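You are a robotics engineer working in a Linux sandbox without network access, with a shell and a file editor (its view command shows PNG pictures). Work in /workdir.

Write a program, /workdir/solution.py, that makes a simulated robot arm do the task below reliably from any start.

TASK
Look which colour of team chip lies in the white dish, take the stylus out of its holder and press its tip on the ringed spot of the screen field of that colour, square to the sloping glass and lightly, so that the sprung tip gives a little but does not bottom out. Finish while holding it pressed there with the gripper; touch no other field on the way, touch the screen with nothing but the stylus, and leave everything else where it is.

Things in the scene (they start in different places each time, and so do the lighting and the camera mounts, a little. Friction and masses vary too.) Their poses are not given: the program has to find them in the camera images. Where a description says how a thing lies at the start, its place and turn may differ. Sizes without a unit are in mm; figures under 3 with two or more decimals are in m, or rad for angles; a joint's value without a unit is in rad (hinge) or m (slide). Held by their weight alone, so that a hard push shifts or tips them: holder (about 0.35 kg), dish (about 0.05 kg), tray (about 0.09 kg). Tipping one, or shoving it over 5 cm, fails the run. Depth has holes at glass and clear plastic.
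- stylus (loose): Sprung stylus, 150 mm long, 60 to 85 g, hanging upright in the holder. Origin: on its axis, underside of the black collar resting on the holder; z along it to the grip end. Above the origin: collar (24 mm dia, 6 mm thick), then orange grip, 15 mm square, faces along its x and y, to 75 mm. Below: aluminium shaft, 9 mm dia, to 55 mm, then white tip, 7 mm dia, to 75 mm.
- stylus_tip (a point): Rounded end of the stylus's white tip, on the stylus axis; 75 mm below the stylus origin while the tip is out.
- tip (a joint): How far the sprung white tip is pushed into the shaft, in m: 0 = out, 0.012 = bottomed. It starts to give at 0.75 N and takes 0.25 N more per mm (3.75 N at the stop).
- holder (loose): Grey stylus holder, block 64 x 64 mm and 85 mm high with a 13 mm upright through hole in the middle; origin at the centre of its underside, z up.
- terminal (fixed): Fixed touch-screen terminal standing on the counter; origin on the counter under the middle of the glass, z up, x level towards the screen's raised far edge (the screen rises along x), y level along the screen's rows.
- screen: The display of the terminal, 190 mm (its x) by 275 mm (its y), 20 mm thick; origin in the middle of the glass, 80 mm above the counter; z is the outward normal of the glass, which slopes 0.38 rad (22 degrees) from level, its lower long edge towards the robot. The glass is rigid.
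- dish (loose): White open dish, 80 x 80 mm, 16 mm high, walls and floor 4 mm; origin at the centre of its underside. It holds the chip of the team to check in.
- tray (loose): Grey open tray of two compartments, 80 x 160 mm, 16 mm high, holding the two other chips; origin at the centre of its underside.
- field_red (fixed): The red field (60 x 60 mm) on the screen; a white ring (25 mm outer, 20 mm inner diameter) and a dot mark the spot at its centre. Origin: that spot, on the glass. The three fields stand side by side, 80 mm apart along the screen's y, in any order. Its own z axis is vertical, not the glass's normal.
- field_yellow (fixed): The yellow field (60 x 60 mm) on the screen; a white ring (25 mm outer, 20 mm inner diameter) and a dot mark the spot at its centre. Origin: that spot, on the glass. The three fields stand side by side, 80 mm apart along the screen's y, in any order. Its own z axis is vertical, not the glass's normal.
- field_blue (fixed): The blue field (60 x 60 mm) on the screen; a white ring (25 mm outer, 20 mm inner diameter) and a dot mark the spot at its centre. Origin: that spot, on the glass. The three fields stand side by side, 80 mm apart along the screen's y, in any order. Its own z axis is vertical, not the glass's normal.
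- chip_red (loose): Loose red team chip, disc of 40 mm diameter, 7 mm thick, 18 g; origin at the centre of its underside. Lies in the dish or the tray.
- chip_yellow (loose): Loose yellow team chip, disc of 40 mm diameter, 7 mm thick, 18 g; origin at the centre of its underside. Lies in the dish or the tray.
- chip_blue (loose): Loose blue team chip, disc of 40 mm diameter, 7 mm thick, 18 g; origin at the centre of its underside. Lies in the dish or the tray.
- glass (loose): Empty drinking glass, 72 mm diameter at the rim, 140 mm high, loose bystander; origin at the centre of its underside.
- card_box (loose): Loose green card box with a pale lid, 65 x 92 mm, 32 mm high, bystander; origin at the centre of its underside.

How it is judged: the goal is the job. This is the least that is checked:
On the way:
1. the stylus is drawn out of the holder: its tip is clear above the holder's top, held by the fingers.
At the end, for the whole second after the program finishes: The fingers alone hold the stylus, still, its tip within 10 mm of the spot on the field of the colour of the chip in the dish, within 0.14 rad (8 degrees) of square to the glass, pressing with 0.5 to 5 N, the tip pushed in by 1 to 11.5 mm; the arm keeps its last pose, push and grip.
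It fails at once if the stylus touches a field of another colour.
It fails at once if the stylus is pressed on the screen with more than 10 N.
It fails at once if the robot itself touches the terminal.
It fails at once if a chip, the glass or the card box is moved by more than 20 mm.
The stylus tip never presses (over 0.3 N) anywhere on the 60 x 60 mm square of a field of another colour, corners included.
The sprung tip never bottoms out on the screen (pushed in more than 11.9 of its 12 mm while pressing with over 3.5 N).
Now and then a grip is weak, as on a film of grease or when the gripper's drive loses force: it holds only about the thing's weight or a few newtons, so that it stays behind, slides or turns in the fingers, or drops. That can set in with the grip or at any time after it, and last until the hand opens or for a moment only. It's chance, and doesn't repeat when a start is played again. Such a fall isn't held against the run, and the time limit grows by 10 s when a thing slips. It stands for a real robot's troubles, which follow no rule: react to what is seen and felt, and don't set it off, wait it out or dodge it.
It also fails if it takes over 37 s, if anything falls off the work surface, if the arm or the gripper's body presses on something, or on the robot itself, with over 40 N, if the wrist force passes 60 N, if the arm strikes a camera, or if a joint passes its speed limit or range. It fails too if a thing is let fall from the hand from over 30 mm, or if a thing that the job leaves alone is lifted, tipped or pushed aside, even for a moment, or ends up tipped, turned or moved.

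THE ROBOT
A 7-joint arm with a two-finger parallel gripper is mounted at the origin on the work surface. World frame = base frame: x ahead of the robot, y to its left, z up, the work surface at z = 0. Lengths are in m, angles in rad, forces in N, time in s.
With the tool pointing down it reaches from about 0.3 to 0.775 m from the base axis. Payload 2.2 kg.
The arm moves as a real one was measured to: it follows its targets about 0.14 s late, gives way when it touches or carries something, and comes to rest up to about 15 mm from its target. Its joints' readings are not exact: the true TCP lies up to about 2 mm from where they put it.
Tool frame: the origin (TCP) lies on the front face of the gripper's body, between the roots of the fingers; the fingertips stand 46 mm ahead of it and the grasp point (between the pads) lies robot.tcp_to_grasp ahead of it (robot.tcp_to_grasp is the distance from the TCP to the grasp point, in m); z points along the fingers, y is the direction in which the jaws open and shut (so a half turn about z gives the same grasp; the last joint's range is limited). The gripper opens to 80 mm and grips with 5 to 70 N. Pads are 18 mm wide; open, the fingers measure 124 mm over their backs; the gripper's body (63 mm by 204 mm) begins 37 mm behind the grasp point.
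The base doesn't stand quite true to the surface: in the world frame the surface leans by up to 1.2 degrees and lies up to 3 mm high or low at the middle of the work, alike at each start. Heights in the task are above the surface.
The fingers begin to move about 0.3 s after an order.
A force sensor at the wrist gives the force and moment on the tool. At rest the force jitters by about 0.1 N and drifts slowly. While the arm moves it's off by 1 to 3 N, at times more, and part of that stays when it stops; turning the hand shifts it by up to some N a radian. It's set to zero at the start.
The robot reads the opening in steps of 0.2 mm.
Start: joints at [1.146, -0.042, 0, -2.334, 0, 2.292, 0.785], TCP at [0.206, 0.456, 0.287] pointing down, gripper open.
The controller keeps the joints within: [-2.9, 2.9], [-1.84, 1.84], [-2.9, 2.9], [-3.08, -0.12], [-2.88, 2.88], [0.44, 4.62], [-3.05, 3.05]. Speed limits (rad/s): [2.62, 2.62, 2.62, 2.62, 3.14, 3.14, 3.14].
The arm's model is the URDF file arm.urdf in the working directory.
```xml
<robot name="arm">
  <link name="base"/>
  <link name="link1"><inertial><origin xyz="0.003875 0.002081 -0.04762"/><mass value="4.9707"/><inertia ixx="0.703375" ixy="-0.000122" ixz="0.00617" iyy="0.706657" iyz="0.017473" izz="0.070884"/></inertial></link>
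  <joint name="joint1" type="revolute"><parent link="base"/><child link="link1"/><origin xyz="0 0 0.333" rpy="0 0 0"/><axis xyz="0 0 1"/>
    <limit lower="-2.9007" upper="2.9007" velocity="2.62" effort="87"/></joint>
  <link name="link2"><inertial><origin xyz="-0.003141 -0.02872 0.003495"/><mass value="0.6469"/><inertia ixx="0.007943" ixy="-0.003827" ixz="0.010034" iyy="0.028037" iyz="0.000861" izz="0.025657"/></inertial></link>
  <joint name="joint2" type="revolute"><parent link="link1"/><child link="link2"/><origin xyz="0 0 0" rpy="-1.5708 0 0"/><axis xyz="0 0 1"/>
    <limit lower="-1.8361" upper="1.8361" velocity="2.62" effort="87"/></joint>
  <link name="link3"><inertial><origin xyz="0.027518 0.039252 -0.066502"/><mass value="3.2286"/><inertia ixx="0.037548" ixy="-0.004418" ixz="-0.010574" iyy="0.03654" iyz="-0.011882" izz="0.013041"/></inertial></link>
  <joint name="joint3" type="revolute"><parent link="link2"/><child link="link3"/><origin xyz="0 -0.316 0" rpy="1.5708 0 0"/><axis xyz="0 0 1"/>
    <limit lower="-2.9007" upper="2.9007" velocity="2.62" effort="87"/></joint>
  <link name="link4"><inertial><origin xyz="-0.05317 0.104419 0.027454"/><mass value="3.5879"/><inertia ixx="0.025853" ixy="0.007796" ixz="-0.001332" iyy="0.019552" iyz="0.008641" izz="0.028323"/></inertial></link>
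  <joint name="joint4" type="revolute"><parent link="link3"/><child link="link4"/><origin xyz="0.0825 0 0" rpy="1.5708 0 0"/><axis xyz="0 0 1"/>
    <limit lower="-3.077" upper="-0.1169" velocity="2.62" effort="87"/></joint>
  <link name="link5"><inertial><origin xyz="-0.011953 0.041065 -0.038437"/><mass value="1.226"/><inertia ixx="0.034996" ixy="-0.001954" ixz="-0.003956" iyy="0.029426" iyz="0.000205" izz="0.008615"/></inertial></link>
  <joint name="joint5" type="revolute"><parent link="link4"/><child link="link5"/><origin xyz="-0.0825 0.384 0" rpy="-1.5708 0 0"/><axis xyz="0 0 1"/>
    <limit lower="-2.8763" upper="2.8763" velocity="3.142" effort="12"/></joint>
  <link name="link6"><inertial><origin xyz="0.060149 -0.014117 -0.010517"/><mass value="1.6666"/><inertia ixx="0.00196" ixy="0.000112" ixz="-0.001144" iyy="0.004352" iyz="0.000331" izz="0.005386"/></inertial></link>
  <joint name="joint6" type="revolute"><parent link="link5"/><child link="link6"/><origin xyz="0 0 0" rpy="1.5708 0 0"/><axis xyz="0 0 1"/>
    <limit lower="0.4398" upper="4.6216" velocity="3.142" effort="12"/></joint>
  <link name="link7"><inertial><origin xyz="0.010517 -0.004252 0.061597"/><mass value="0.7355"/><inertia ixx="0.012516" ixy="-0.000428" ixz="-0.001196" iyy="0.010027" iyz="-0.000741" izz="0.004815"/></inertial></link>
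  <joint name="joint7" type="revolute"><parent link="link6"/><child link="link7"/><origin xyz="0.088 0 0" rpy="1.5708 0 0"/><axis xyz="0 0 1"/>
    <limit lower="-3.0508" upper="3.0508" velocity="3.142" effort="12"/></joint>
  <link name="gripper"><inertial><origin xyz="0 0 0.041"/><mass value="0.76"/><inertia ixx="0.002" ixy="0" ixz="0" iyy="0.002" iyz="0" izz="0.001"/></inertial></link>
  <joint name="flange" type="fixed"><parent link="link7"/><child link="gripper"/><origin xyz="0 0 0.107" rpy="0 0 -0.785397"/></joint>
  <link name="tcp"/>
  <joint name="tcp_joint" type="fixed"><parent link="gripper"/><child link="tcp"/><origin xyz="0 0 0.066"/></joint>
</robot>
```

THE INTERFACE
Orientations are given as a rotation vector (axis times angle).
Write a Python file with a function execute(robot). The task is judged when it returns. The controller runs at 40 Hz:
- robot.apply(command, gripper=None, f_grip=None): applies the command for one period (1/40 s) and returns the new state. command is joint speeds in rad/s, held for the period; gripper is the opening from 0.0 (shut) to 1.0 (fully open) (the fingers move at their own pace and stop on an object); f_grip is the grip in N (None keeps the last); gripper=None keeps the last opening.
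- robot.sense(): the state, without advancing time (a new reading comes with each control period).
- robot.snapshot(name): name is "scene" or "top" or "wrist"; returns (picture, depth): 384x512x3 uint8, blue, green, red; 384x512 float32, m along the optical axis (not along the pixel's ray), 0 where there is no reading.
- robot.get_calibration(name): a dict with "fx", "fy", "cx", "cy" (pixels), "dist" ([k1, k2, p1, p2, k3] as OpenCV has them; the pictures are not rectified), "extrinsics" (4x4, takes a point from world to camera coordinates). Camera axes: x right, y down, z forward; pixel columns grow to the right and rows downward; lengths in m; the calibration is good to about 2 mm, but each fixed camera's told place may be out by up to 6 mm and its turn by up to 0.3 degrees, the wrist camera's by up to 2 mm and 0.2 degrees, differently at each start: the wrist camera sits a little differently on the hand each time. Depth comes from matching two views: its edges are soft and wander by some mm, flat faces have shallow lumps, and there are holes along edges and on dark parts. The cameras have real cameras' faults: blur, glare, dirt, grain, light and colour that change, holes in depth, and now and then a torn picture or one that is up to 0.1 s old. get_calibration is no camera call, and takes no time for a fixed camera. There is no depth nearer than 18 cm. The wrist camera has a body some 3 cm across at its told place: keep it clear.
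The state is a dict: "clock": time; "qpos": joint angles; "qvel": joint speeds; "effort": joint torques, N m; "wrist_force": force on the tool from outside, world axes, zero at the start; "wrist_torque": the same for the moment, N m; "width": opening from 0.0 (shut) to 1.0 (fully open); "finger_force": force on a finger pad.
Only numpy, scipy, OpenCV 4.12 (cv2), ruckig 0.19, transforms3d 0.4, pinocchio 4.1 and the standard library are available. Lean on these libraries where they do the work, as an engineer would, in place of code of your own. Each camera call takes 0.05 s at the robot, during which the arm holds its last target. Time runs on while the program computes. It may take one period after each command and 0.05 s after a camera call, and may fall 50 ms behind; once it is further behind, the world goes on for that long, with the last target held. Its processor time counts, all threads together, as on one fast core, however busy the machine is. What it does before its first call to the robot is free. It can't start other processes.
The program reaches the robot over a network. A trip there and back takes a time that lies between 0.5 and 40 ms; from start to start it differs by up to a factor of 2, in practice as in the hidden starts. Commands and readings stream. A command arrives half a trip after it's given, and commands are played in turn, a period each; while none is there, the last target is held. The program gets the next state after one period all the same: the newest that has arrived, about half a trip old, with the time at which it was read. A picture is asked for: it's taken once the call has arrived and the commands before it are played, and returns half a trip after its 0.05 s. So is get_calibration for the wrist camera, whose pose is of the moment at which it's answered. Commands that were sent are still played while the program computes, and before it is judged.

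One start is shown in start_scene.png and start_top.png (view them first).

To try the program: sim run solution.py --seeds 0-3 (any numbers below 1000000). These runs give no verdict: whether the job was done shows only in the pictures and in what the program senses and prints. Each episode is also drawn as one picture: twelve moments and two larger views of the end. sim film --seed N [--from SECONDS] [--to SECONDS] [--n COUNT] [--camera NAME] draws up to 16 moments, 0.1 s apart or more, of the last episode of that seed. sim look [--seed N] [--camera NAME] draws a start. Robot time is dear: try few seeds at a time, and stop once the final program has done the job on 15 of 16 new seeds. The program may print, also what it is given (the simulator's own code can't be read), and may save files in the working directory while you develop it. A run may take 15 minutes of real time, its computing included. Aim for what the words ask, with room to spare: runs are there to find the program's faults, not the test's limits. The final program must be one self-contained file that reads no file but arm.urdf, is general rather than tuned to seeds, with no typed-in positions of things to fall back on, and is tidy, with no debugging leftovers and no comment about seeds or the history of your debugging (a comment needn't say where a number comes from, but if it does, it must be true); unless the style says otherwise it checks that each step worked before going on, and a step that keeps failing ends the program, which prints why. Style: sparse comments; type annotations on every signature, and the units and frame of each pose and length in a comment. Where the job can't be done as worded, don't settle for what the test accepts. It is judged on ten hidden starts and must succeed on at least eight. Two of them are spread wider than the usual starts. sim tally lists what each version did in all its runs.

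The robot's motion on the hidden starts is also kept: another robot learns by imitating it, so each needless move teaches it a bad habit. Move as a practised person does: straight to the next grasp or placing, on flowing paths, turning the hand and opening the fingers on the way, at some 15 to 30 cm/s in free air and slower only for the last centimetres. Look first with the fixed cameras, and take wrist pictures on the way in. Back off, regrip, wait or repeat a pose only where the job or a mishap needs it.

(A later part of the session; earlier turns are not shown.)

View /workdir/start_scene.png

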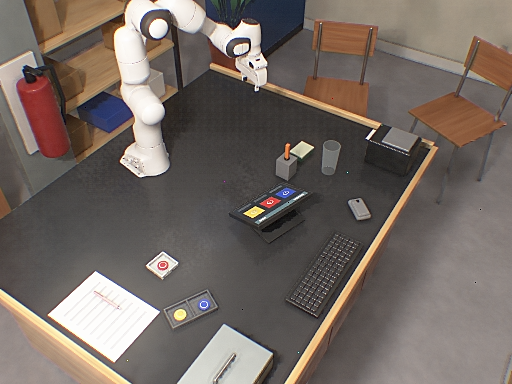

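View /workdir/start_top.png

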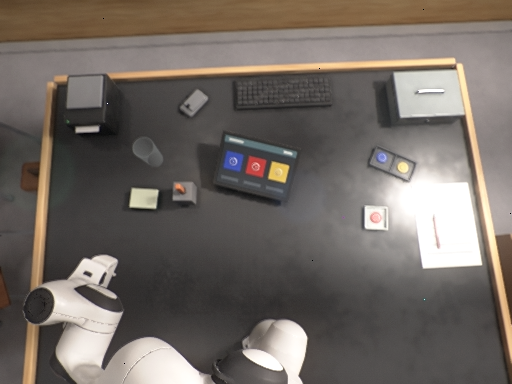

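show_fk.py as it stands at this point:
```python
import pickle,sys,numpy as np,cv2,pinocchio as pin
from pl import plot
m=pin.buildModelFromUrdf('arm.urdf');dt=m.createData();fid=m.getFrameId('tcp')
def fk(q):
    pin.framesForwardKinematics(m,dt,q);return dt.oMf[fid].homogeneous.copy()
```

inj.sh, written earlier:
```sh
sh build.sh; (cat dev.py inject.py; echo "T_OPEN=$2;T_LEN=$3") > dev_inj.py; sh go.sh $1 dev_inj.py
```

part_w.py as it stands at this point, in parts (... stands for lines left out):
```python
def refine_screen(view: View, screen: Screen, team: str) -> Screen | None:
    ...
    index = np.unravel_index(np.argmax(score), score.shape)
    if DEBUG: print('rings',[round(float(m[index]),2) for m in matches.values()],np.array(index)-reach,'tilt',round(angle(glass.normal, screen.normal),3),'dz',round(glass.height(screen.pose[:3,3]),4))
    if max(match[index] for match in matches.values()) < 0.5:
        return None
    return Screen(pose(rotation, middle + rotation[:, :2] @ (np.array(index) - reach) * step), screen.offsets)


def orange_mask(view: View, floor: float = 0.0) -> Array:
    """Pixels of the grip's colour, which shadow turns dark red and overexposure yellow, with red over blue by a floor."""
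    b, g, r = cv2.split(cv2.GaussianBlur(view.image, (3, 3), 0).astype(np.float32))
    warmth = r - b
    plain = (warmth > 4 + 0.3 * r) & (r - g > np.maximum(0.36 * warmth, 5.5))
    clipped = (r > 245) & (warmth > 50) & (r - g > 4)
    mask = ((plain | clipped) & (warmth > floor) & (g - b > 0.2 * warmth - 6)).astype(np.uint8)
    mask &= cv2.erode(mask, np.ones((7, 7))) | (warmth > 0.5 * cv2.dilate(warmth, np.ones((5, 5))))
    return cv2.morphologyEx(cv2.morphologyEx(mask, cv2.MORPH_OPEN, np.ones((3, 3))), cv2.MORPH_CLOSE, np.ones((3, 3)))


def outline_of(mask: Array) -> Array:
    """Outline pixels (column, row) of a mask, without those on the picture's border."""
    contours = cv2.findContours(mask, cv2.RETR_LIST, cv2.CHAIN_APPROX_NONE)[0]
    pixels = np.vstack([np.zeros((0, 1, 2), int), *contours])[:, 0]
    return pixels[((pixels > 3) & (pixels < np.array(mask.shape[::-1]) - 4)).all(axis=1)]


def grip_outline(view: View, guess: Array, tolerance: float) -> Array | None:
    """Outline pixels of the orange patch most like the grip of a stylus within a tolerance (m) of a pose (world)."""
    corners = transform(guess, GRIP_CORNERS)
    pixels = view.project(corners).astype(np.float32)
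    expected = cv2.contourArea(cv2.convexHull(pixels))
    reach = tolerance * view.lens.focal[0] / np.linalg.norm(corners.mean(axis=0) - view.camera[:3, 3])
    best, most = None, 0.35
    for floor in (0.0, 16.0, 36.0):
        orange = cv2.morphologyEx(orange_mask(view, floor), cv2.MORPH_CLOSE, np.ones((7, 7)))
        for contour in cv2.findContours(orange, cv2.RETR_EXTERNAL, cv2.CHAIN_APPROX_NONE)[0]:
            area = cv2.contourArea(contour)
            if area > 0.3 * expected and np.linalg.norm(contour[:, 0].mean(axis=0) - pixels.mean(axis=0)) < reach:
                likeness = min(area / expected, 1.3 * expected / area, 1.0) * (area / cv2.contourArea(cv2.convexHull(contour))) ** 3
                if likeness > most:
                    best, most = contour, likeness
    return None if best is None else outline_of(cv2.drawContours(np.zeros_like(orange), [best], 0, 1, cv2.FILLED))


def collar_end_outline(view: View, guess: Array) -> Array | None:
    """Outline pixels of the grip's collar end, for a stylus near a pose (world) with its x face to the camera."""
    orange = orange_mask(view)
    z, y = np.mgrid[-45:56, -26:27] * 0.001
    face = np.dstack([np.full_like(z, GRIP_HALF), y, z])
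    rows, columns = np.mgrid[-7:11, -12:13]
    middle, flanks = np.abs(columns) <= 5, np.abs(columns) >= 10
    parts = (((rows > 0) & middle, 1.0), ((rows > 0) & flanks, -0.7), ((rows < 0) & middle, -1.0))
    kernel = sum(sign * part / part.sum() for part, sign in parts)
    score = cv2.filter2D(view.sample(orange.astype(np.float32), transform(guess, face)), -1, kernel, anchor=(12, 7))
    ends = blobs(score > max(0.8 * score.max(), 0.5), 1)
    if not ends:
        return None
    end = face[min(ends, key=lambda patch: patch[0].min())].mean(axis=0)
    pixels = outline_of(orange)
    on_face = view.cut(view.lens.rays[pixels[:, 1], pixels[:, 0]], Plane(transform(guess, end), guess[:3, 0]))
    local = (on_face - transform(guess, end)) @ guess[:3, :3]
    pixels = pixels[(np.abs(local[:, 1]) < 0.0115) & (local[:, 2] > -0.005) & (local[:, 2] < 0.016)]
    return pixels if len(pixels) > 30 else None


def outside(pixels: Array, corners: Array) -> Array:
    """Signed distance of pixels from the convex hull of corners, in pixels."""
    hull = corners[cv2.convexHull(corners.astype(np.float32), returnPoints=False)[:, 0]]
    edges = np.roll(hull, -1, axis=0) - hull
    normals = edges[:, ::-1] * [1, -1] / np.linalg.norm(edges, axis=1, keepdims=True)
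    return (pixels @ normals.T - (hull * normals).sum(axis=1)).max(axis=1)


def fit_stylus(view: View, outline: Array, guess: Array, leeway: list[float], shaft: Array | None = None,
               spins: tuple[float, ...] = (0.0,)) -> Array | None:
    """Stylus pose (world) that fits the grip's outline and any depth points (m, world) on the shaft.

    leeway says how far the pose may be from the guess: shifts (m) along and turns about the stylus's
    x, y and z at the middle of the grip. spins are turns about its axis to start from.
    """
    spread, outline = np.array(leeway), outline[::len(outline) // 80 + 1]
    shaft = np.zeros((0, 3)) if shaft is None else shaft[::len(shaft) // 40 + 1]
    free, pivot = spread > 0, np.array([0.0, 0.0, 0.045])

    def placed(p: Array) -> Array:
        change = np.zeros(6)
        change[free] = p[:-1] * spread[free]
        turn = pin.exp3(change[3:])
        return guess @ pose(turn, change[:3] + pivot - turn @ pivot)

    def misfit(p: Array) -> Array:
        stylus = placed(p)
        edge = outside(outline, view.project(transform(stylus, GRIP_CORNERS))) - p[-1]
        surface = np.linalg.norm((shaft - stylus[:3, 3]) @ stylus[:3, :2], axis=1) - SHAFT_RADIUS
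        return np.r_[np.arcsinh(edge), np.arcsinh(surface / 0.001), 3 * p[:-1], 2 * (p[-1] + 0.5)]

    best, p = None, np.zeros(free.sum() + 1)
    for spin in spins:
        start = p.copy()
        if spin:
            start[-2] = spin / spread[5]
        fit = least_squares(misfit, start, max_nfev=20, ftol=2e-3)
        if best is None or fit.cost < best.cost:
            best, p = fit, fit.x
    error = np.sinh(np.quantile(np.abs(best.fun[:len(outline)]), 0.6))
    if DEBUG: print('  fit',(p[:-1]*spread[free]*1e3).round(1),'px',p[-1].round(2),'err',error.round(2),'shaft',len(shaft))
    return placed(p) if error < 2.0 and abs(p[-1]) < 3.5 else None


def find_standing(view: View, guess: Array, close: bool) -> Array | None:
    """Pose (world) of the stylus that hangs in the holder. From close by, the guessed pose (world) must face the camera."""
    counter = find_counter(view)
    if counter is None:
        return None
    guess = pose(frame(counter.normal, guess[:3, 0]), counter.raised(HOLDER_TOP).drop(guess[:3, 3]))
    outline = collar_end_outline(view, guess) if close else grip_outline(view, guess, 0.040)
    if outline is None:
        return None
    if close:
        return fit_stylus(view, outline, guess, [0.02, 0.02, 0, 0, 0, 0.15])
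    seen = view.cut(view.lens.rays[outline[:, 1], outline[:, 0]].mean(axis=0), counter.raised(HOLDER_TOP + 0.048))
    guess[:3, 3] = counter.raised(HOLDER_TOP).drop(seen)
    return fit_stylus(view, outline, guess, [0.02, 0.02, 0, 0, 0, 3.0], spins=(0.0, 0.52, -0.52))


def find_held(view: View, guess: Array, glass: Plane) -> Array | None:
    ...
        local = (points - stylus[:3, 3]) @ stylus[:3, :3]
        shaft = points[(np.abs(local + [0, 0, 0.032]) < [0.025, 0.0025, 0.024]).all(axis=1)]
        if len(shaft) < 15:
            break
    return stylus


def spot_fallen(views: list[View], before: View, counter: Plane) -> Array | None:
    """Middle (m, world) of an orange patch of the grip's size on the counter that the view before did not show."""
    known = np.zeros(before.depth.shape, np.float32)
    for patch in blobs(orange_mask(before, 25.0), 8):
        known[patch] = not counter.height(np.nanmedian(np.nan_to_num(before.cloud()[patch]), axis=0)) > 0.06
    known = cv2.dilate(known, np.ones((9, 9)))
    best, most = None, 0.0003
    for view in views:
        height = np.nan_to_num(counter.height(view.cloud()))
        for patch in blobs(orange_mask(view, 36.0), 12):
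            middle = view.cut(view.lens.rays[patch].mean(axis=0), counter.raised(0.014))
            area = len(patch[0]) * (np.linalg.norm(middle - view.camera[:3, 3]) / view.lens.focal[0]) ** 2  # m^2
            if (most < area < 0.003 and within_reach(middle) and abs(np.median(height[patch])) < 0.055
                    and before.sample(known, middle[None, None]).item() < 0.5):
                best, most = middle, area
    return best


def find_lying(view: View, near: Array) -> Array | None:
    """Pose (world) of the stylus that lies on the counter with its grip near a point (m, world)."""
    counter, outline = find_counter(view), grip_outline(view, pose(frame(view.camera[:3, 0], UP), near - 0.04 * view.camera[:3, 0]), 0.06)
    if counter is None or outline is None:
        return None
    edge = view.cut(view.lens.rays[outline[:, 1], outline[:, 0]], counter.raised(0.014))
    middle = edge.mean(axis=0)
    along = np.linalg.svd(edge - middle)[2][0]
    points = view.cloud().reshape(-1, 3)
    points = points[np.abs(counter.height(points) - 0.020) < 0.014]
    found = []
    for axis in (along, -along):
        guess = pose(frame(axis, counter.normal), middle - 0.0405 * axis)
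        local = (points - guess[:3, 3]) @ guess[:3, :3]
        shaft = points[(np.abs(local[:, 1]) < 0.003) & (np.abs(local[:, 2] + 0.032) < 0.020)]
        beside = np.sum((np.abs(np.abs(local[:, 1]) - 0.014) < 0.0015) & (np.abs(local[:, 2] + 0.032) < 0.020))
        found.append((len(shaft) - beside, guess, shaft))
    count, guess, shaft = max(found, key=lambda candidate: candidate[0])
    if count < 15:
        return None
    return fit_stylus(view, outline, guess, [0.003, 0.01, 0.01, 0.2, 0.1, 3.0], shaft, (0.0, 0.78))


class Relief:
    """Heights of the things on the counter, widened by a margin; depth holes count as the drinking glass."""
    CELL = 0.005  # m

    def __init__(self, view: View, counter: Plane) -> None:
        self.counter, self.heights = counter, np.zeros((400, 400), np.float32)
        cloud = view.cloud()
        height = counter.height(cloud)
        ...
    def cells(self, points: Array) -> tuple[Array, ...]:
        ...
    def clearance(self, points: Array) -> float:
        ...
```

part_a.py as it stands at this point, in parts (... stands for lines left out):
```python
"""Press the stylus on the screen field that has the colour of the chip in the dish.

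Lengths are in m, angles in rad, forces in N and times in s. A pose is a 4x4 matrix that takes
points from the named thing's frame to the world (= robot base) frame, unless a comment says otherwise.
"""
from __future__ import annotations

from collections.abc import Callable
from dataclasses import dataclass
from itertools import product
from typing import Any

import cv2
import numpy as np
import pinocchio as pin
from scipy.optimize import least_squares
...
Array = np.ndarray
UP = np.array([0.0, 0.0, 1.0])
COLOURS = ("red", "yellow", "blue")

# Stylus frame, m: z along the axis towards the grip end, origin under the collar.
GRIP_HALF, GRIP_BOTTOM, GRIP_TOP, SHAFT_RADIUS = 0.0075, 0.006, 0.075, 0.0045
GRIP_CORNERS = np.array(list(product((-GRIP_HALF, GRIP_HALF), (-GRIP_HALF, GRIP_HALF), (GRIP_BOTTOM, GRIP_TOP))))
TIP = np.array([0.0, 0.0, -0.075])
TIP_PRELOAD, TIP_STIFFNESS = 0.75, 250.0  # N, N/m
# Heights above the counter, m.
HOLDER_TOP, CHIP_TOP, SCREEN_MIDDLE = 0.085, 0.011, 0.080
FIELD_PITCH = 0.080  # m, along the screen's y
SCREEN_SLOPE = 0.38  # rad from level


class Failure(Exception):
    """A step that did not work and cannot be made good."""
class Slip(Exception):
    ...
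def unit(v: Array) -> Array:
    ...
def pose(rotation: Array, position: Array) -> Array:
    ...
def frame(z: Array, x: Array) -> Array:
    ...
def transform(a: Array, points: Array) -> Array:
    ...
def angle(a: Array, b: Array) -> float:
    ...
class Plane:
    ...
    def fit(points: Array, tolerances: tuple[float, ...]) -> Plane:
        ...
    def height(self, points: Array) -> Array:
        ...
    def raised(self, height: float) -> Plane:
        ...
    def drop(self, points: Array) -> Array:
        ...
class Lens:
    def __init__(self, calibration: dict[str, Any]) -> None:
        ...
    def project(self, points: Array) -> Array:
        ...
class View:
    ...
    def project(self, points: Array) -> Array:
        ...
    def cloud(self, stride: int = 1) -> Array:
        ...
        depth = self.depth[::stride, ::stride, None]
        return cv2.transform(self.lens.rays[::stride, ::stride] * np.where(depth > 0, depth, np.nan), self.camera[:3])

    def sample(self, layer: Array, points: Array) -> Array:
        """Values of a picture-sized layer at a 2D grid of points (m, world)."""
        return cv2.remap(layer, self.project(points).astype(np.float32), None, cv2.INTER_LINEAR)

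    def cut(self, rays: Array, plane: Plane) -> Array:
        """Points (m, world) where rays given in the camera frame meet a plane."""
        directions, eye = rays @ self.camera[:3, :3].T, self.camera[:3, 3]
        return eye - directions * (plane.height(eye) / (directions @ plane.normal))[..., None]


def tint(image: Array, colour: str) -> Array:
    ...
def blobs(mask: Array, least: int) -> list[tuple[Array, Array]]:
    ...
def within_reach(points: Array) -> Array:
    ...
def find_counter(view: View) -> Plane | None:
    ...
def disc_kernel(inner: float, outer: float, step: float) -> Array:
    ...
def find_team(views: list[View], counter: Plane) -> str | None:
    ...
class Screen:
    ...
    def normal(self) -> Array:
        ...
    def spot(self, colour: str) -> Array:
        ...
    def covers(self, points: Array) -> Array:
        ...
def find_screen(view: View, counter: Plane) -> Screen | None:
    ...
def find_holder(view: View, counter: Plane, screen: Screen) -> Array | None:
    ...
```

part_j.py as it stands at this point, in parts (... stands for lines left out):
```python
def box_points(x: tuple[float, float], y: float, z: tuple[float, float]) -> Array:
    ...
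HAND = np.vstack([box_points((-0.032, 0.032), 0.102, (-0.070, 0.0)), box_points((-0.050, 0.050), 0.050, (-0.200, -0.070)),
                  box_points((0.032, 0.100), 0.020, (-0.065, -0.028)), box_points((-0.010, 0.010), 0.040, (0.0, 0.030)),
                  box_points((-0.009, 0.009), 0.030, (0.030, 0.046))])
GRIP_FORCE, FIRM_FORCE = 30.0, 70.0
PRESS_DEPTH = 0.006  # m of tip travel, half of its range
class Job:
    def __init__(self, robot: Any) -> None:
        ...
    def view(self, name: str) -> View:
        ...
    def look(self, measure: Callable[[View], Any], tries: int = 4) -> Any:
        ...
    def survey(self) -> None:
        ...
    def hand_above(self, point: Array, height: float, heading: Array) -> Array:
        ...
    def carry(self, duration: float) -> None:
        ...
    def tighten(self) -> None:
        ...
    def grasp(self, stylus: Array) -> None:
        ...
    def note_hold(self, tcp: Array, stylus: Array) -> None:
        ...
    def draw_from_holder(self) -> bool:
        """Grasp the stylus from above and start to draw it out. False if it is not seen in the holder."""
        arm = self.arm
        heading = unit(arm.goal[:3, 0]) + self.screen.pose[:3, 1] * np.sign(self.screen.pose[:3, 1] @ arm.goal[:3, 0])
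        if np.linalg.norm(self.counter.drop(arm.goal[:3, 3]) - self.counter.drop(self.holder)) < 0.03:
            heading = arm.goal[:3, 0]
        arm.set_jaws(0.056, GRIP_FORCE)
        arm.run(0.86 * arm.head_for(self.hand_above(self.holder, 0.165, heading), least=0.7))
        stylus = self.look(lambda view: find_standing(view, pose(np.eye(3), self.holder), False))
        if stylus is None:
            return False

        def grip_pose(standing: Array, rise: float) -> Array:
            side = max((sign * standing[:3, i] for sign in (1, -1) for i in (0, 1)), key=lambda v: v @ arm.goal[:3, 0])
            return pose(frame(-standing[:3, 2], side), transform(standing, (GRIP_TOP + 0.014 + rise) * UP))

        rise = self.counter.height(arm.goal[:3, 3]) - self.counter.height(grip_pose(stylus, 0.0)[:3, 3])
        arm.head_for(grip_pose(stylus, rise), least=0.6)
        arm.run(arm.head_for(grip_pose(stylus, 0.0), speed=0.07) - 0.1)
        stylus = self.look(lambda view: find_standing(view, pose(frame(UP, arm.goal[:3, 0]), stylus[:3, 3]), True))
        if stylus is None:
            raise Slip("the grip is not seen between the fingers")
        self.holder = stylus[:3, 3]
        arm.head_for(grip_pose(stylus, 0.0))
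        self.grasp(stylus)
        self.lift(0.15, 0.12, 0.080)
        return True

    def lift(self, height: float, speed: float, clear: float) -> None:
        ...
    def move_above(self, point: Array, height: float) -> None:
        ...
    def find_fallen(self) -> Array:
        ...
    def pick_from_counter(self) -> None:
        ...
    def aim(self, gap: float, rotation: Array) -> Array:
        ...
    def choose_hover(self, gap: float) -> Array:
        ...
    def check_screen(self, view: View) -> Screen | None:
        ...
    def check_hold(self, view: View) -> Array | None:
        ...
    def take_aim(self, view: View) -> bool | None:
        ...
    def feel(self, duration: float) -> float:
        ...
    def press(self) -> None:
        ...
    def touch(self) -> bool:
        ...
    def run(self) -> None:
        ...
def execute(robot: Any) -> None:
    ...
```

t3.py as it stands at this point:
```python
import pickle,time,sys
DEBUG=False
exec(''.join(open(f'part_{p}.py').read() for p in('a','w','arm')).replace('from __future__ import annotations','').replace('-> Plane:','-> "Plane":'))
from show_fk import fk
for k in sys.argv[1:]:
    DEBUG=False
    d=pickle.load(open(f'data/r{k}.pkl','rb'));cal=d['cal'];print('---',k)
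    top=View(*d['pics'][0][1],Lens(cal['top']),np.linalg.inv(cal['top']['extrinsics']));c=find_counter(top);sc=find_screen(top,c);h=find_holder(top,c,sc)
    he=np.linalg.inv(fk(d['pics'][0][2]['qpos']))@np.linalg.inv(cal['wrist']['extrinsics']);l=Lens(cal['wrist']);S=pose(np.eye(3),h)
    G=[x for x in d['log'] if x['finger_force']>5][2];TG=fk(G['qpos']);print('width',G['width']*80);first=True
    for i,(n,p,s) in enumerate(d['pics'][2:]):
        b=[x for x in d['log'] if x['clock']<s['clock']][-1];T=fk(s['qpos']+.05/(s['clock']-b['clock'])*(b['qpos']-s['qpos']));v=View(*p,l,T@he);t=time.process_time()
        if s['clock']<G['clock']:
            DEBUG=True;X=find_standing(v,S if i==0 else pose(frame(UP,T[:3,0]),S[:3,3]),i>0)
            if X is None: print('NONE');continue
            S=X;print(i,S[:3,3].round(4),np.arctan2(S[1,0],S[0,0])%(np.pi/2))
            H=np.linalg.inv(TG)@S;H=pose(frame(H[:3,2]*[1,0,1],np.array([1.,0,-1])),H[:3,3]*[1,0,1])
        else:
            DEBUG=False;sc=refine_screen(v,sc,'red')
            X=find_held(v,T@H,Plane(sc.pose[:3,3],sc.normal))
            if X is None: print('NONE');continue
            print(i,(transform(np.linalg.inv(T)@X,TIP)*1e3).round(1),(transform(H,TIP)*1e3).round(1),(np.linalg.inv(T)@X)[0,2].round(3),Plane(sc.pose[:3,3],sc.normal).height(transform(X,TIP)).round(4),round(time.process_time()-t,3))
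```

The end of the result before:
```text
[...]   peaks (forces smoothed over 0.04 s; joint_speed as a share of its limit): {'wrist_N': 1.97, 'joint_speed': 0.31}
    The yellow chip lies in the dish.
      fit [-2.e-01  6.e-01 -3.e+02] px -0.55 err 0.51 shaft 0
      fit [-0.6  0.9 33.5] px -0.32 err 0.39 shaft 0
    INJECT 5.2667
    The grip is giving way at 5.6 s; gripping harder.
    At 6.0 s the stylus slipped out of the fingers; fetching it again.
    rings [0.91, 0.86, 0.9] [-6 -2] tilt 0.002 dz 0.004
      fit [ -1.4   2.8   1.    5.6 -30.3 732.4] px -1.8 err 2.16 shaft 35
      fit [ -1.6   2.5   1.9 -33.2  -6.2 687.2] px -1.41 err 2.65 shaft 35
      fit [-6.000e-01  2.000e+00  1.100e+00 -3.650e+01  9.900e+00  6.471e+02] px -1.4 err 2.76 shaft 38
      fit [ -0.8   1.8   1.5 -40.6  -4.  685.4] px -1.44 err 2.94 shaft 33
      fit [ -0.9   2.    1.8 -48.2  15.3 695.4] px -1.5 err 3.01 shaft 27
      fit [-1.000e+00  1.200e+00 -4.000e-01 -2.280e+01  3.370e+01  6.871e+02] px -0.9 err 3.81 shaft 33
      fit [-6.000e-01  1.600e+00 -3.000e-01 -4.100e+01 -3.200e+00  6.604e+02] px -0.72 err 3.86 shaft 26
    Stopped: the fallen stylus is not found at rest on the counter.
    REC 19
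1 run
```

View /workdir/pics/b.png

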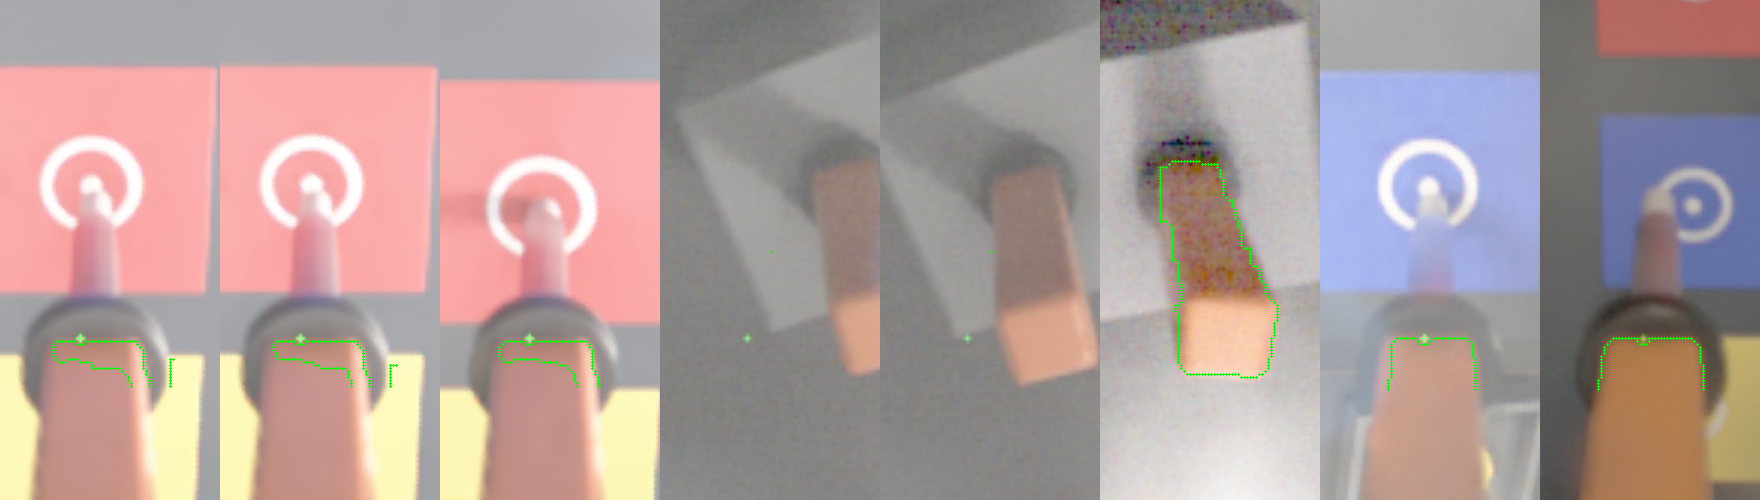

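```bash
cd /workdir; python3 - <<'E'
import pickle
for k,i,c in((10,3,258),(12,1,288),(13,3,256),(17,0,280)):
    d=pickle.load(open(f'data/r{k}.pkl','rb'));p=[x for x in d['pics'] if x[0]=='wrist'][i][1];print(k,p[0][160:290:9,c].tolist())
import cv2,numpy as np
d=pickle.load(open(f'data/r19.pkl','rb'));P=d['pics'];print([(x[0],round(x[2]['clock'],1)) for x in P])
cv2.imwrite('pics/b.png',np.vstack([np.hstack([P[i][1][0] for i in r]) for r in((5,6,7),(8,11,15))]))
E
```

View /workdir/pics/b.png

```text
10 [[111, 114, 250], [136, 130, 238], [103, 105, 245], [229, 230, 254], [134, 127, 208], [135, 124, 191], [122, 102, 134], [76, 77, 83], [54, 73, 134], [79, 87, 154], [81, 88, 160], [77, 85, 154], [75, 83, 154], [73, 84, 155], [67, 81, 153]]
12 [[102, 102, 107], [92, 93, 97], [88, 91, 94], [90, 95, 95], [100, 101, 98], [102, 99, 102], [88, 92, 103], [90, 114, 180], [89, 119, 201], [72, 71, 74], [72, 75, 75], [74, 74, 77], [75, 77, 81], [74, 74, 80], [71, 72, 77]]
13 [[213, 121, 103], [218, 172, 183], [198, 118, 104], [154, 123, 122], [186, 113, 105], [166, 104, 103], [114, 87, 108], [73, 77, 77], [72, 90, 138], [73, 92, 157], [75, 93, 151], [77, 93, 146], [78, 92, 145], [75, 91, 139], [73, 91, 136]]
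17 [[67, 59, 69], [6, 26, 42], [45, 54, 100], [46, 51, 93], [72, 80, 112], [75, 69, 110], [91, 92, 123], [80, 82, 111], [110, 122, 130], [152, 149, 162], [158, 161, 167], [165, 157, 170], [177, 178, 184], [198, 192, 201], [201, 201, 213]]
[('top', 0.1), ('scene', 0.2), ('wrist', 2.1), ('wrist', 3.2), ('wrist', 8.2), ('wrist', 8.2), ('top', 8.3), ('scene', 8.4), ('wrist', 10.4), ('wrist', 10.6), ('wrist', 10.8), ('wrist', 10.9), ('wrist', 12.3), ('top', 12.4), ('scene', 12.4), ('wrist', 13.8), ('wrist', 13.9), ('wrist', 14.1), ('wrist', 14.3), ('wrist', 16.4), ('top', 16.4), ('scene', 16.5), ('wrist', 18.6), ('wrist', 18.8), ('wrist', 18.9), ('wrist', 19.1)]
```

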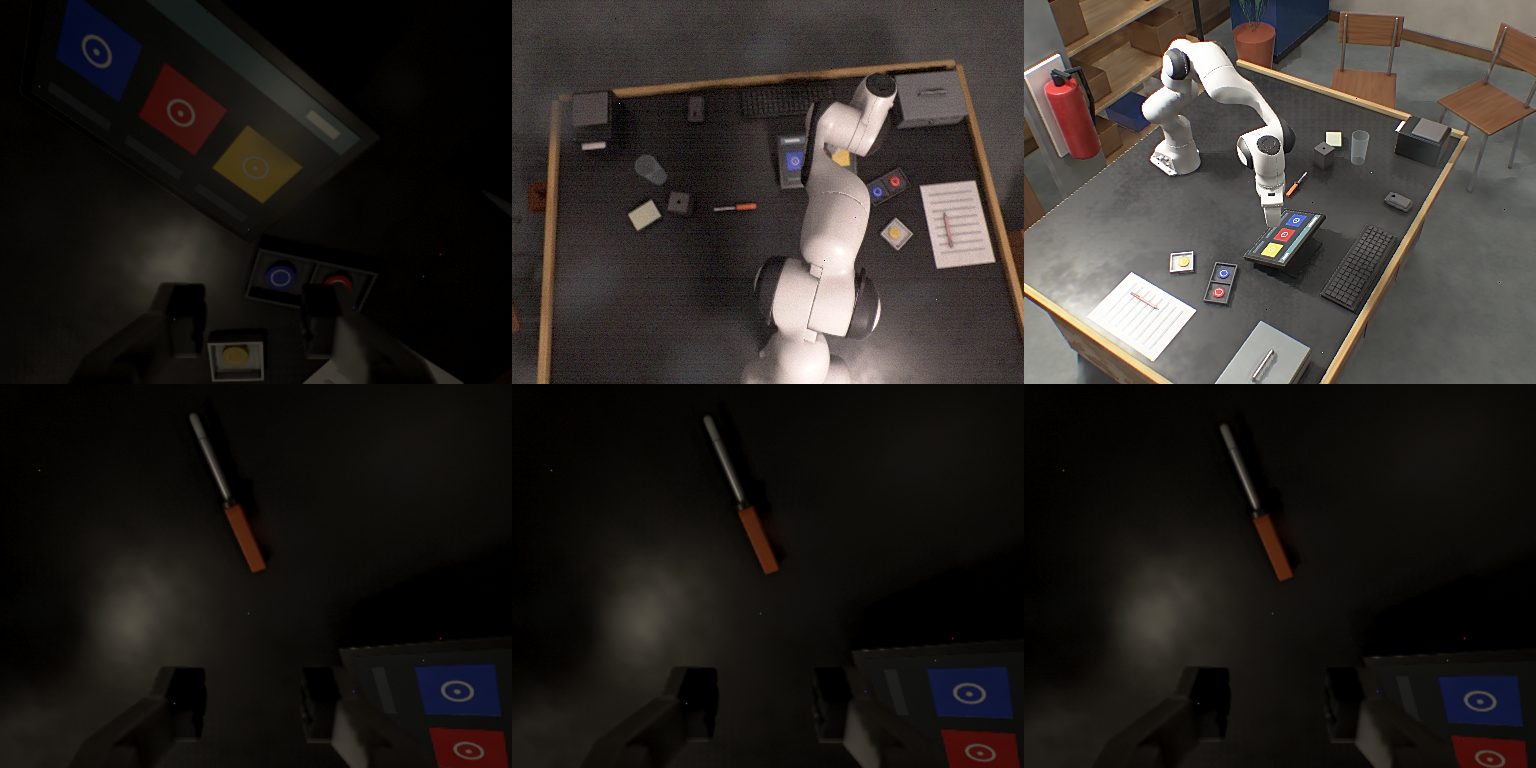

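```bash
cd /workdir; python3 - <<'E'
w=open('part_w.py').read()
i,j=w.index('def orange_mask'),w.index('def outline_of')
w=w[:i]+'''def orange_masks(view: View) -> list[Array]:
    """Pixels of the grip's colour, which shadow turns red and overexposure yellow; from a strict to a lax reading."""
    b, g, r = cv2.split(cv2.GaussianBlur(view.image, (3, 3), 0).astype(np.float32))
    warmth = r - b
    hue = r - g > np.maximum(0.36 * warmth, 5.5)
    clipped = (r > 245) & (warmth > 50) & (r - g > 4)
    crisp = warmth > 0.5 * cv2.dilate(warmth, np.ones((5, 5)))
    masks = []
    for saturation, floor in ((0.3, 36), (0.3, 16), (0.3, 0), (0.07, 10)):
        mask = (clipped | (hue & (warmth > np.maximum(4 + saturation * r, floor)))).astype(np.uint8)
        mask = cv2.morphologyEx(mask & (cv2.erode(mask, np.ones((7, 7))) | crisp), cv2.MORPH_OPEN, np.ones((3, 3)))
        masks.append(cv2.morphologyEx(mask, cv2.MORPH_CLOSE, np.ones((5, 5))))
    return masks


'''+w[j:]
i,j=w.index('def grip_outline'),w.index('def collar_end_outline')
w=w[:i]+'''def grip_outlines(view: View, guess: Array, tolerance: float) -> list[Array]:
    """Pixel outlines of orange patches within a tolerance (m) of a stylus pose (world), the most grip-like first."""
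    corners = transform(guess, GRIP_CORNERS)
    pixels = view.project(corners).astype(np.float32)
    expected = cv2.contourArea(cv2.convexHull(pixels))
    reach = tolerance * view.lens.focal[0] / np.linalg.norm(corners.mean(axis=0) - view.camera[:3, 3])
    found = []
    for orange in orange_masks(view):
        for contour in cv2.findContours(orange, cv2.RETR_EXTERNAL, cv2.CHAIN_APPROX_NONE)[0]:
            area = cv2.contourArea(contour)
            if 0.45 < area / expected < 2.5 and np.linalg.norm(contour[:, 0].mean(axis=0) - pixels.mean(axis=0)) < reach:
                solidity = area / cv2.contourArea(cv2.convexHull(contour))
                found.append((min(area / expected, 1.2 * expected / area, 1.0) * solidity ** 3, contour[:, 0]))
    return [outline for _, outline in sorted(found, key=lambda item: -item[0])[:3]]


'''+w[j:]
w=w.replace('''    orange = orange_mask(view)
    z, y''','''    z, y''')
w=w.replace('''    score = cv2.filter2D(view.sample(orange.astype(np.float32), transform(guess, face)), -1, kernel, anchor=(12, 7))
''','''    scores = [(cv2.filter2D(view.sample(mask.astype(np.float32), transform(guess, face)), -1, kernel, anchor=(12, 7)), mask)
              for mask in orange_masks(view)]
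    score, orange = max(scores, key=lambda item: item[0].max())
''')
# inline outline_of
i,j=w.index('def outline_of'),w.index('def grip_outlines')
w=w[:i]+w[j:]
w=w.replace("    pixels = outline_of(orange)\n","    pixels = np.vstack(cv2.findContours(orange, cv2.RETR_LIST, cv2.CHAIN_APPROX_NONE)[0])[:, 0]\n")
w=w.replace('''def fit_stylus(view: View, outline: Array, guess: Array, leeway: list[float], shaft: Array | None = None,
               spins: tuple[float, ...] = (0.0,)) -> Array | None:
    """Stylus pose (world) that fits the grip's outline and any depth points (m, world) on the shaft.
''','''def fit_stylus(view: View, outline: Array, guess: Array, leeway: list[float], shaft: Array | None = None,
               spins: tuple[float, ...] = (0.0,)) -> tuple[float, Array]:
    """Error (pixels) and pose (world) of the stylus fitted to the grip's outline and to points (m, world) on the shaft.
''')
w=w.replace('''    return placed(p) if error < 2.0 and abs(p[-1]) < 3.5 else None
''','''    return max(error, abs(p[-1]) - 1.5), placed(p)


def best_fit(fits: Iterable[tuple[float, Array]]) -> Array | None:
    """The first good stylus pose (world) among fits, else the best passable one."""
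    best, least = None, 2.0
    for error, stylus in fits:
        if error < least:
            best, least = stylus, error
        if least < 1.0:
            break
    return best
''')
i,j=w.index('def find_standing'),w.index('def spot_fallen')
w=w[:i]+'''def find_standing(view: View, top: Array) -> Array | None:
    """Pose (world) of the stylus that hangs in the holder, whose top is near a point (m, world)."""
    counter = find_counter(view)
    if counter is None:
        return None
    level, seat = frame(counter.normal, view.camera[:3, 0]), counter.raised(HOLDER_TOP)

    def fit(outline: Array) -> tuple[float, Array]:
        middle = view.cut(view.rays(outline).mean(axis=0), seat.raised(0.048))
        return fit_stylus(view, outline, pose(level, seat.drop(middle)), [0.02, 0.02, 0, 0, 0, 3.0], spins=(0.0, 0.52, -0.52))

    return best_fit(map(fit, grip_outlines(view, pose(level, seat.drop(top)), 0.040)))


def find_between_fingers(view: View, guess: Array) -> Array | None:
    """Pose (world) of the hanging stylus from close by, given a guessed pose (world) with its x face to the camera."""
    counter = find_counter(view)
    if counter is None:
        return None
    guess = pose(frame(counter.normal, guess[:3, 0]), counter.raised(HOLDER_TOP).drop(guess[:3, 3]))
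    outline = collar_end_outline(view, guess)
    return None if outline is None else best_fit([fit_stylus(view, outline, guess, [0.02, 0.02, 0, 0, 0, 0.15])])


def find_held(view: View, guess: Array, glass: Plane) -> Array | None:
    """Pose (world) of the stylus in the fingers, where it can only have slid and turned flat on the pads."""
    outline = collar_end_outline(view, guess)
    if outline is None:
        return None
    points = view.cloud()[(view.depth > 0) & (view.depth < 0.27)]
    leeway = [0.001, 0.004, 0.02, 0, 0.15, 0.1]
    error, stylus = fit_stylus(view, outline, guess, leeway)
    local = (points - stylus[:3, 3]) @ stylus[:3, :3]
    on_shaft = (np.abs(local + [0, 0, 0.032]) < [0.035, 0.0025, 0.024]).all(axis=1) & (glass.height(points) > 0.006)
    if on_shaft.sum() >= 15:
        error, stylus = fit_stylus(view, outline, guess, leeway, points[on_shaft])
    return best_fit([(error, stylus)])


'''+w[j:]
w=w.replace("view.lens.rays[pixels[:, 1], pixels[:, 0]]","view.rays(pixels)")
i,j=w.index('def spot_fallen'),w.index('class Relief')
w=w[:i]+'''def spot_fallen(views: list[View], before: View, counter: Plane) -> Array | None:
    """Middle (m, world) of an orange patch of the grip's size on the counter that the view before did not show."""
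    low = ~(counter.height(before.cloud()) > 0.06)
    known = cv2.dilate((orange_masks(before)[1] & low).astype(np.float32), np.ones((9, 9)))
    best, most = None, 0.0003
    for view in views:
        height = np.nan_to_num(counter.height(view.cloud()))
        for patch in blobs(orange_masks(view)[0], 12):
            middle = view.cut(view.lens.rays[patch].mean(axis=0), counter.raised(LYING_MIDDLE))
            area = len(patch[0]) * (np.linalg.norm(middle - view.camera[:3, 3]) / view.lens.focal[0]) ** 2  # m^2
            if (most < area < 0.003 and within_reach(middle) and abs(np.median(height[patch])) < 0.055
                    and before.sample(known, middle[None, None]).item() < 0.5):
                best, most = middle, area
    return best


def find_lying(view: View, near: Array) -> Array | None:
    """Pose (world) of the stylus that lies on the counter with its grip near a point (m, world)."""
    counter = find_counter(view)
    if counter is None:
        return None
    points = view.cloud().reshape(-1, 3)
    points = points[np.abs(counter.height(points) - 0.021) < 0.014]

    def fit(outline: Array) -> tuple[float, Array]:
        edge = view.cut(view.rays(outline), counter.raised(LYING_MIDDLE))
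        middle = edge.mean(axis=0)
        along = np.linalg.svd(edge - middle)[2][0]
        ways = []
        for axis in (along, -along):
            guess = pose(frame(axis, counter.normal), middle - (GRIP_BOTTOM + GRIP_TOP) / 2 * axis)
            local = (points - guess[:3, 3]) @ guess[:3, :3]
            aside = np.where(np.abs(local[:, 2] + 0.032) < 0.020, np.abs(local[:, 1]), np.inf)
            ways.append((np.sum(aside < 0.003) - np.sum(np.abs(aside - 0.014) < 0.0015), guess, points[aside < 0.003]))
        ridge, guess, shaft = max(ways, key=lambda way: way[0])
        if ridge < 15:
            return np.inf, guess
        return fit_stylus(view, outline, guess, [0.003, 0.01, 0.01, 0.2, 0.1, 3.0], shaft, (0.0, 0.78))

    across = view.camera[:3, 0]
    return best_fit(map(fit, grip_outlines(view, pose(frame(across, UP), near - 0.04 * across), 0.06)))


'''+w[j:]
open('part_w.py','w').write(w)
a=open('part_a.py').read()
a=a.replace("import Callable","import Callable, Iterable").replace("HOLDER_TOP, CHIP_TOP, SCREEN_MIDDLE = 0.085, 0.011, 0.080","HOLDER_TOP, CHIP_TOP, SCREEN_MIDDLE, LYING_MIDDLE = 0.085, 0.011, 0.080, 0.014")
a=a.replace('''    def cut(self, rays''','''    def rays(self, pixels: Array) -> Array:
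        return self.lens.rays[pixels[:, 1], pixels[:, 0]]

    def cut(self, rays''')
open('part_a.py','w').write(a)
j=open('part_j.py').read()
j=j.replace("find_standing(view, pose(np.eye(3), self.holder), False)","find_standing(view, self.holder)").replace("find_standing(view, pose(frame(UP, arm.goal[:3, 0]), stylus[:3, 3]), True)","find_between_fingers(view, pose(frame(UP, arm.goal[:3, 0]), stylus[:3, 3]))")
open('part_j.py','w').write(j)
t=open('t3.py').read()
t=t.replace("DEBUG=True;X=find_standing(v,S if i==0 else pose(frame(UP,T[:3,0]),S[:3,3]),i>0)","DEBUG=True;X=find_standing(v,h) if T[2,3]>.21 else find_between_fingers(v,pose(frame(UP,T[:3,0]),S[:3,3]))").replace("np.arctan2(S[1,0],S[0,0])%(np.pi/2))","round(np.arctan2(S[1,0],S[0,0])%(np.pi/2),3),round(time.process_time()-t,3))").replace("DEBUG=False;sc=","DEBUG=False;sc=").replace("from show_fk","np.set_printoptions(suppress=True)\nfrom show_fk")
open('t3.py','w').write(t)
E
sed -i 's/^DEBUG=True/DEBUG=True;np.set_printoptions(suppress=True)/' rec.py
OMP_NUM_THREADS=1 python3 t3.py 4 5 6 7 8 9 10 11 12 13 14 15 16 17 | paste -sd' ' | sed 's/--- /\n\n/g; s/  */ /g'; sh inj.sh 31 1.3 0.3
```

```text


4 width 14.75776397515528 fit [ -0.1 0.5 -382. ] px -1.42 err 0.54 shaft 0 0 [0.3779 0.243 0.084 ] 1.014 0.026 fit [ -0.7 0.6 -88.9] px -0.69 err 0.38 shaft 0 1 [0.377 0.2427 0.0843] 0.948 0.015 2 [ -3.8 0.1 164.7] [ -4. 0. 164.8] -0.003 0.0876 0.028 3 [ -3.9 0.1 164.8] [ -4. 0. 164.8] -0.002 0.0056 0.041 4 [ -3.9 0.1 164.9] [ -4. 0. 164.8] -0.001 -0.0126 0.048 

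5 width 14.593788819875776 fit [ -0. 0.5 -737.2] px -1.24 err 0.38 shaft 0 0 [0.5217 0.2721 0.0868] 0.494 0.044 fit [-0.7 0.1 -4.6] px -1.67 err 0.14 shaft 0 1 [0.521 0.2718 0.0869] 0.541 0.021 2 [ -7. 0.3 164.2] [ -7.7 0. 164.5] -0.006 0.0757 0.046 3 [ -7.3 0.3 164.3] [ -7.7 0. 164.5] -0.004 0.0756 0.044 4 [ -7.4 0.3 164.6] [ -7.7 0. 164.5] -0.002 0.0753 0.041 5 [ -7.2 0.2 164.4] [ -7.7 0. 164.5] -0.004 0.0754 0.042 6 [ -6.6 0.1 164.3] [ -7.7 0. 164.5] -0.009 0.0148 0.044 7 [ -7.1 0.1 164.5] [ -7.7 0. 164.5] -0.005 0.0146 0.043 8 [ -7.2 0.1 164.4] [ -7.7 0. 164.5] -0.004 -0.0043 0.044 9 [ -7.3 0.1 164.6] [ -7.7 0. 164.5] -0.003 -0.0045 0.035 

6 width 14.75776397515528 fit [ -0.2 0.8 -258.3] px -1.47 err 0.57 shaft 0 0 [0.4004 0.3893 0.0852] 1.103 0.04 fit [ -1.3 0.3 -27.3] px -0.99 err 0.35 shaft 0 1 [0.3996 0.3882 0.0856] 1.077 0.017 2 [ 2.1 0.2 164.5] [ -1. 0. 165.6] -0.025 0.0822 0.033 3 [ 2.1 0.2 164.8] [ -1. 0. 165.6] -0.026 0.0814 0.038 4 [ 1.9 0.1 164.7] [ -1. 0. 165.6] -0.024 0.0814 0.034 5 [ 2. 0.5 162.9] [ -1. 0. 165.6] -0.025 0.0833 0.029 6 [ 2.2 0.2 164. ] [ -1. 0. 165.6] -0.026 0.0161 0.033 7 [ 2.1 0.1 164.3] [ -1. 0. 165.6] -0.026 0.0156 0.035 8 [ 1.9 0.2 164.5] [ -1. 0. 165.6] -0.024 -0.0033 0.034 9 [ 1.8 0.1 164.7] [ -1. 0. 165.6] -0.023 -0.0036 0.034 

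7 width 14.75776397515528 fit [ 0. 1.2 527.1] px -1.08 err 0.82 shaft 0 0 [0.5663 0.2679 0.0886] 0.192 0.031 fit [ 4.3 -0.4 2. ] px -1.83 err 0.9 shaft 0 1 [0.5658 0.2722 0.0889] 0.218 0.016 2 [ -1.1 0.5 159.8] [ 3.9 0. 165.5] 0.044 0.0748 0.035 3 [ -1.2 0.3 159.7] [ 3.9 0. 165.5] 0.045 0.0177 0.041 4 [ -1. 0.4 159.7] [ 3.9 0. 165.5] 0.043 0.0016 0.039 5 [ -1.1 0.3 159.8] [ 3.9 0. 165.5] 0.043 -0.0055 0.039 6 [ -1.9 0.5 160. ] [ 3.9 0. 165.5] 0.05 0.0018 0.04 7 [ -1.1 0.4 159.7] [ 3.9 0. 165.5] 0.043 -0.0043 0.038 8 [ -1.2 0.4 159.7] [ 3.9 0. 165.5] 0.044 0.0013 0.039 

8 width 14.75776397515528 fit [-0.5 1.1 18.8] px -0.49 err 0.59 shaft 0 0 [0.4328 0.1697 0.0872] 1.332 0.02 fit [ -0.7 -0.4 -11.9] px -0.24 err 0.22 shaft 0 1 [0.4332 0.1689 0.087 ] 1.418 0.014 2 [ 0.6 -0.7 165.6] [ 0.2 0. 166.2] -0.004 0.0616 0.03 3 [ 0.8 -0.9 165.3] [ 0.2 0. 166.2] -0.005 0.0134 0.033 4 [ 0.6 -0.9 165.3] [ 0.2 0. 166.2] -0.004 -0.0036 0.035 

9 width 14.75776397515528 fit [ 0.1 1. 233.6] px 0.07 err 0.87 shaft 0 0 [0.4515 0.3012 0.086 ] 0.016 0.052 fit [ -1.4 0.1 -28.8] px 0.21 err 0.37 shaft 0 1 [0.4513 0.2998 0.0859] 1.538 0.014 2 [ 1.4 -1.6 168.3] [ 0. 0. 165.5] -0.012 0.0715 0.031 3 [ 1.7 -1.7 168.1] [ 0. 0. 165.5] -0.015 0.0147 0.035 4 [ 1.7 -1.7 168. ] [ 0. 0. 165.5] -0.015 -0.0027 0.036 5 [ 1.7 -1.7 168. ] [ 0. 0. 165.5] -0.015 -0.0027 0.037 

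10 width 14.75776397515528 fit [ 0.2 1.1 236.7] px -0.66 err 0.76 shaft 0 0 [0.4373 0.29 0.0852] 1.536 0.024 fit [-0.5 -0.2 38.4] px -0.6 err 0.33 shaft 0 1 [0.4374 0.2895 0.0853] 1.529 0.014 2 [ 1.1 1. 164.9] [ 0.1 0. 166.2] -0.008 0.0762 0.028 3 [ 1.1 1.2 165.2] [ 0.1 0. 166.2] -0.008 0.0133 0.031 4 [ 1.2 1.2 165.2] [ 0.1 0. 166.2] -0.01 0.0133 0.031 5 [ 1. 1.2 165.5] [ 0.1 0. 166.2] -0.008 -0.0059 0.034 

11 width 14.75776397515528 fit [ -0.4 0.6 -201.8] px -0.89 err 0.85 shaft 0 0 [0.3473 0.248 0.0847] 1.08 0.032 fit [ -0.4 1. -62.1] px -0.2 err 0.37 shaft 0 1 [0.3463 0.2481 0.0852] 1.047 0.014 2 [ 1.6 0.3 165.5] [ 0.5 0. 165.4] -0.011 0.0702 0.03 3 [ 2.3 0.2 165.3] [ 0.5 0. 165.4] -0.016 0.0137 0.033 4 [ 2.5 0.3 164.7] [ 0.5 0. 165.4] -0.018 -0.0048 0.032 

12 width 14.921739130434784 fit [ -0.8 1. 299.6] px -0.98 err 0.83 shaft 0 0 [0.5403 0.3592 0.0871] 1.516 0.022 fit [ 0.1 1.1 310.8] px -1.02 err 0.44 shaft 0 1 [0.5407 0.3591 0.0871] 1.529 0.025 fit [-2.7 -0.4 35.8] px -1.88 err 0.55 shaft 0 2 [0.5406 0.3563 0.0872] 1.412 0.015 3 [ 2.4 -0.7 165. ] [ -0.2 0. 164.4] -0.02 0.0781 0.028 4 [ 2. -0.7 165.4] [ -0.2 0. 164.4] -0.017 0.013 0.033 5 [ 2.2 -0.7 165. ] [ -0.2 0. 164.4] -0.018 -0.0058 0.035 

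13 width 14.75776397515528 fit [ 0.1 0.3 718.6] px -1.74 err 0.9 shaft 0 0 [0.5311 0.1148 0.088 ] 0.557 0.021 fit [-1.1 -1.3 88.2] px -0.78 err 0.36 shaft 0 1 [0.5327 0.1145 0.088 ] 0.624 0.014 2 [ -1.4 -0.7 170. ] [ -1.6 0. 165. ] -0.0 0.0689 0.031 3 [ -1.4 -0.3 170.7] [ -1.6 0. 165. ] -0.001 0.0128 0.034 4 [ -1.1 -0.9 169.5] [ -1.6 0. 165. ] -0.003 -0.0029 0.034 

14 width 14.75776397515528 fit [ -0.3 0.7 -58.1] px -0.48 err 0.57 shaft 0 0 [0.5197 0.3164 0.086 ] 1.278 0.021 fit [-1.2 1.1 -0.2] px -0.51 err 0.19 shaft 0 1 [0.5183 0.3155 0.0863] 1.298 0.015 2 [ 2.2 0.9 164. ] [ -0.3 0. 164.7] -0.02 0.08 0.031 3 [ 2.3 1. 163.1] [ -0.3 0. 164.7] -0.021 0.0143 0.034 4 [ 2.3 1. 163.5] [ -0.3 0. 164.7] -0.021 -0.005 0.034 

15 width 14.75776397515528 fit [ -0. 0.5 -516. ] px -1.37 err 0.43 shaft 0 0 [0.4218 0.3078 0.0849] 0.761 0.025 fit [-0.6 -1.2 -4.6] px -0.76 err 0.17 shaft 0 1 [0.4222 0.3065 0.0851] 0.769 0.014 2 [ 2. 0. 165.] [ 0.3 0. 166.1] -0.015 0.0758 0.032 3 [ 2. 0.1 165. ] [ 0.3 0. 166.1] -0.015 0.0136 0.038 4 [ 2.2 0. 165.2] [ 0.3 0. 166.1] -0.016 -0.0048 0.046 

16 width 14.75776397515528 fit [ -0.2 0.8 148.5] px 0.17 err 0.74 shaft 0 0 [0.5346 0.2346 0.0878] 1.445 0.031 fit [ 2.5 0.4 -43.8] px -0.37 err 0.34 shaft 0 1 [0.5346 0.2372 0.0879] 1.382 0.021 2 [ 2.4 0. 164.1] [ 1.2 0. 164.8] -0.011 0.0786 0.037 3 [ 2.5 -0.1 164.2] [ 1.2 0. 164.8] -0.012 0.0136 0.035 4 [ 1.5 -0. 164.6] [ 1.2 0. 164.8] -0.004 -0.0054 0.036 

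17 width 15.249689440993787 fit [ 0.4 0.5 -37.2] px -0.97 err 0.89 shaft 0 0 [0.5825 0.3909 0.0867] 1.339 0.022 fit [ -1.2 -1.2 -98.1] px -1.06 err 0.44 shaft 0 1 [0.5836 0.3896 0.087 ] 1.421 0.015 2 [ 1.5 0.3 165. ] [ -0.3 0. 165.4] -0.013 0.0721 0.035 3 [ 1.6 0.3 165. ] [ -0.3 0. 165.4] -0.014 0.0132 0.035 4 [ -0.1 -0.6 165.6] [ -0.3 0. 165.4] -0.0 -0.0059 0.04
seed 31: ran (22.72 s, 0.38 s of it while the program computed)
  peaks (forces smoothed over 0.04 s; joint_speed as a share of its limit): {'wrist_N': 2.28, 'joint_speed': 0.6}
    The yellow chip lies in the dish.
      fit [  -0.3    0.6 -106.9] px -0.64 err 0.52 shaft 0
      fit [-0.9  0.9 89.3] px -0.3 err 0.35 shaft 0
    INJECT 5.35
    The grip is giving way at 5.7 s; gripping harder.
    At 6.1 s the stylus slipped out of the fingers; fetching it again.
    rings [0.91, 0.85, 0.88] [-6 -2] tilt 0.001 dz 0.0044
      fit [ -0.8   2.4   1.7 -52.3 -17.  475.5] px -1.73 err 2.16 shaft 35
      fit [ -1.2   0.    1.   -5.  -21.5 158.4] px -2.02 err 0.35 shaft 36
      fit [ -1.2   2.1   1.4 -62.4 -24.4 628.4] px -1.56 err 2.56 shaft 34
      fit [ -1.4  -0.    0.9 -10.  -21.5 109.7] px -1.76 err 0.32 shaft 38
    lying grasp 0.8 0.04 0.0 [[-0.123 -0.991 -0.054  0.485]
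     [-0.013  0.056 -0.998  0.123]
     [ 0.992 -0.122 -0.02   0.014]
     [ 0.     0.     0.     1.   ]]
    hover costs [3.3 3.8 4.3 4.7 4.6 4.  3.  inf inf inf 4.6 5.4]
    rings [0.82, 0.0, 0.42] [-3  1] tilt 0.008 dz -0.0004
      fit [  0.   -0.7   2.1 -26.1 -21.8] px 0.1 err 1.25 shaft 0
      held tip [ 76.4   0.7 120.2] was [ 75.7   0.  124. ] [-0.731 -0.    -0.682]
    rings [0.6, 0.74, 0.21] [1 0] tilt 0.004 dz -0.0005
      fit [  0.1  -0.   -1.7 -49.5   8.1] px 0.79 err 0.97 shaft 0
      held tip [ 81.6   0.7 116.9] was [ 76.4   0.7 120.2] [-0.764  0.    -0.645]
    The grip is giving way at 19.3 s; gripping harder.
      fit [  0.1  -0.7 -40.7 -45.8   3.7] px -0.33 err 11.15 shaft 0
      fit [  0.1  -1.  -40.9 -47.8   2.4] px -0.31 err 10.91 shaft 0
    21.42 force 2.44 felt 6.8 seen 5.9 miss [ 0.8 -0.4] tilt 0.001
    Pressing the yellow field with 2.4 N, the tip in by about 6 mm.
    REC 20
1 run
```

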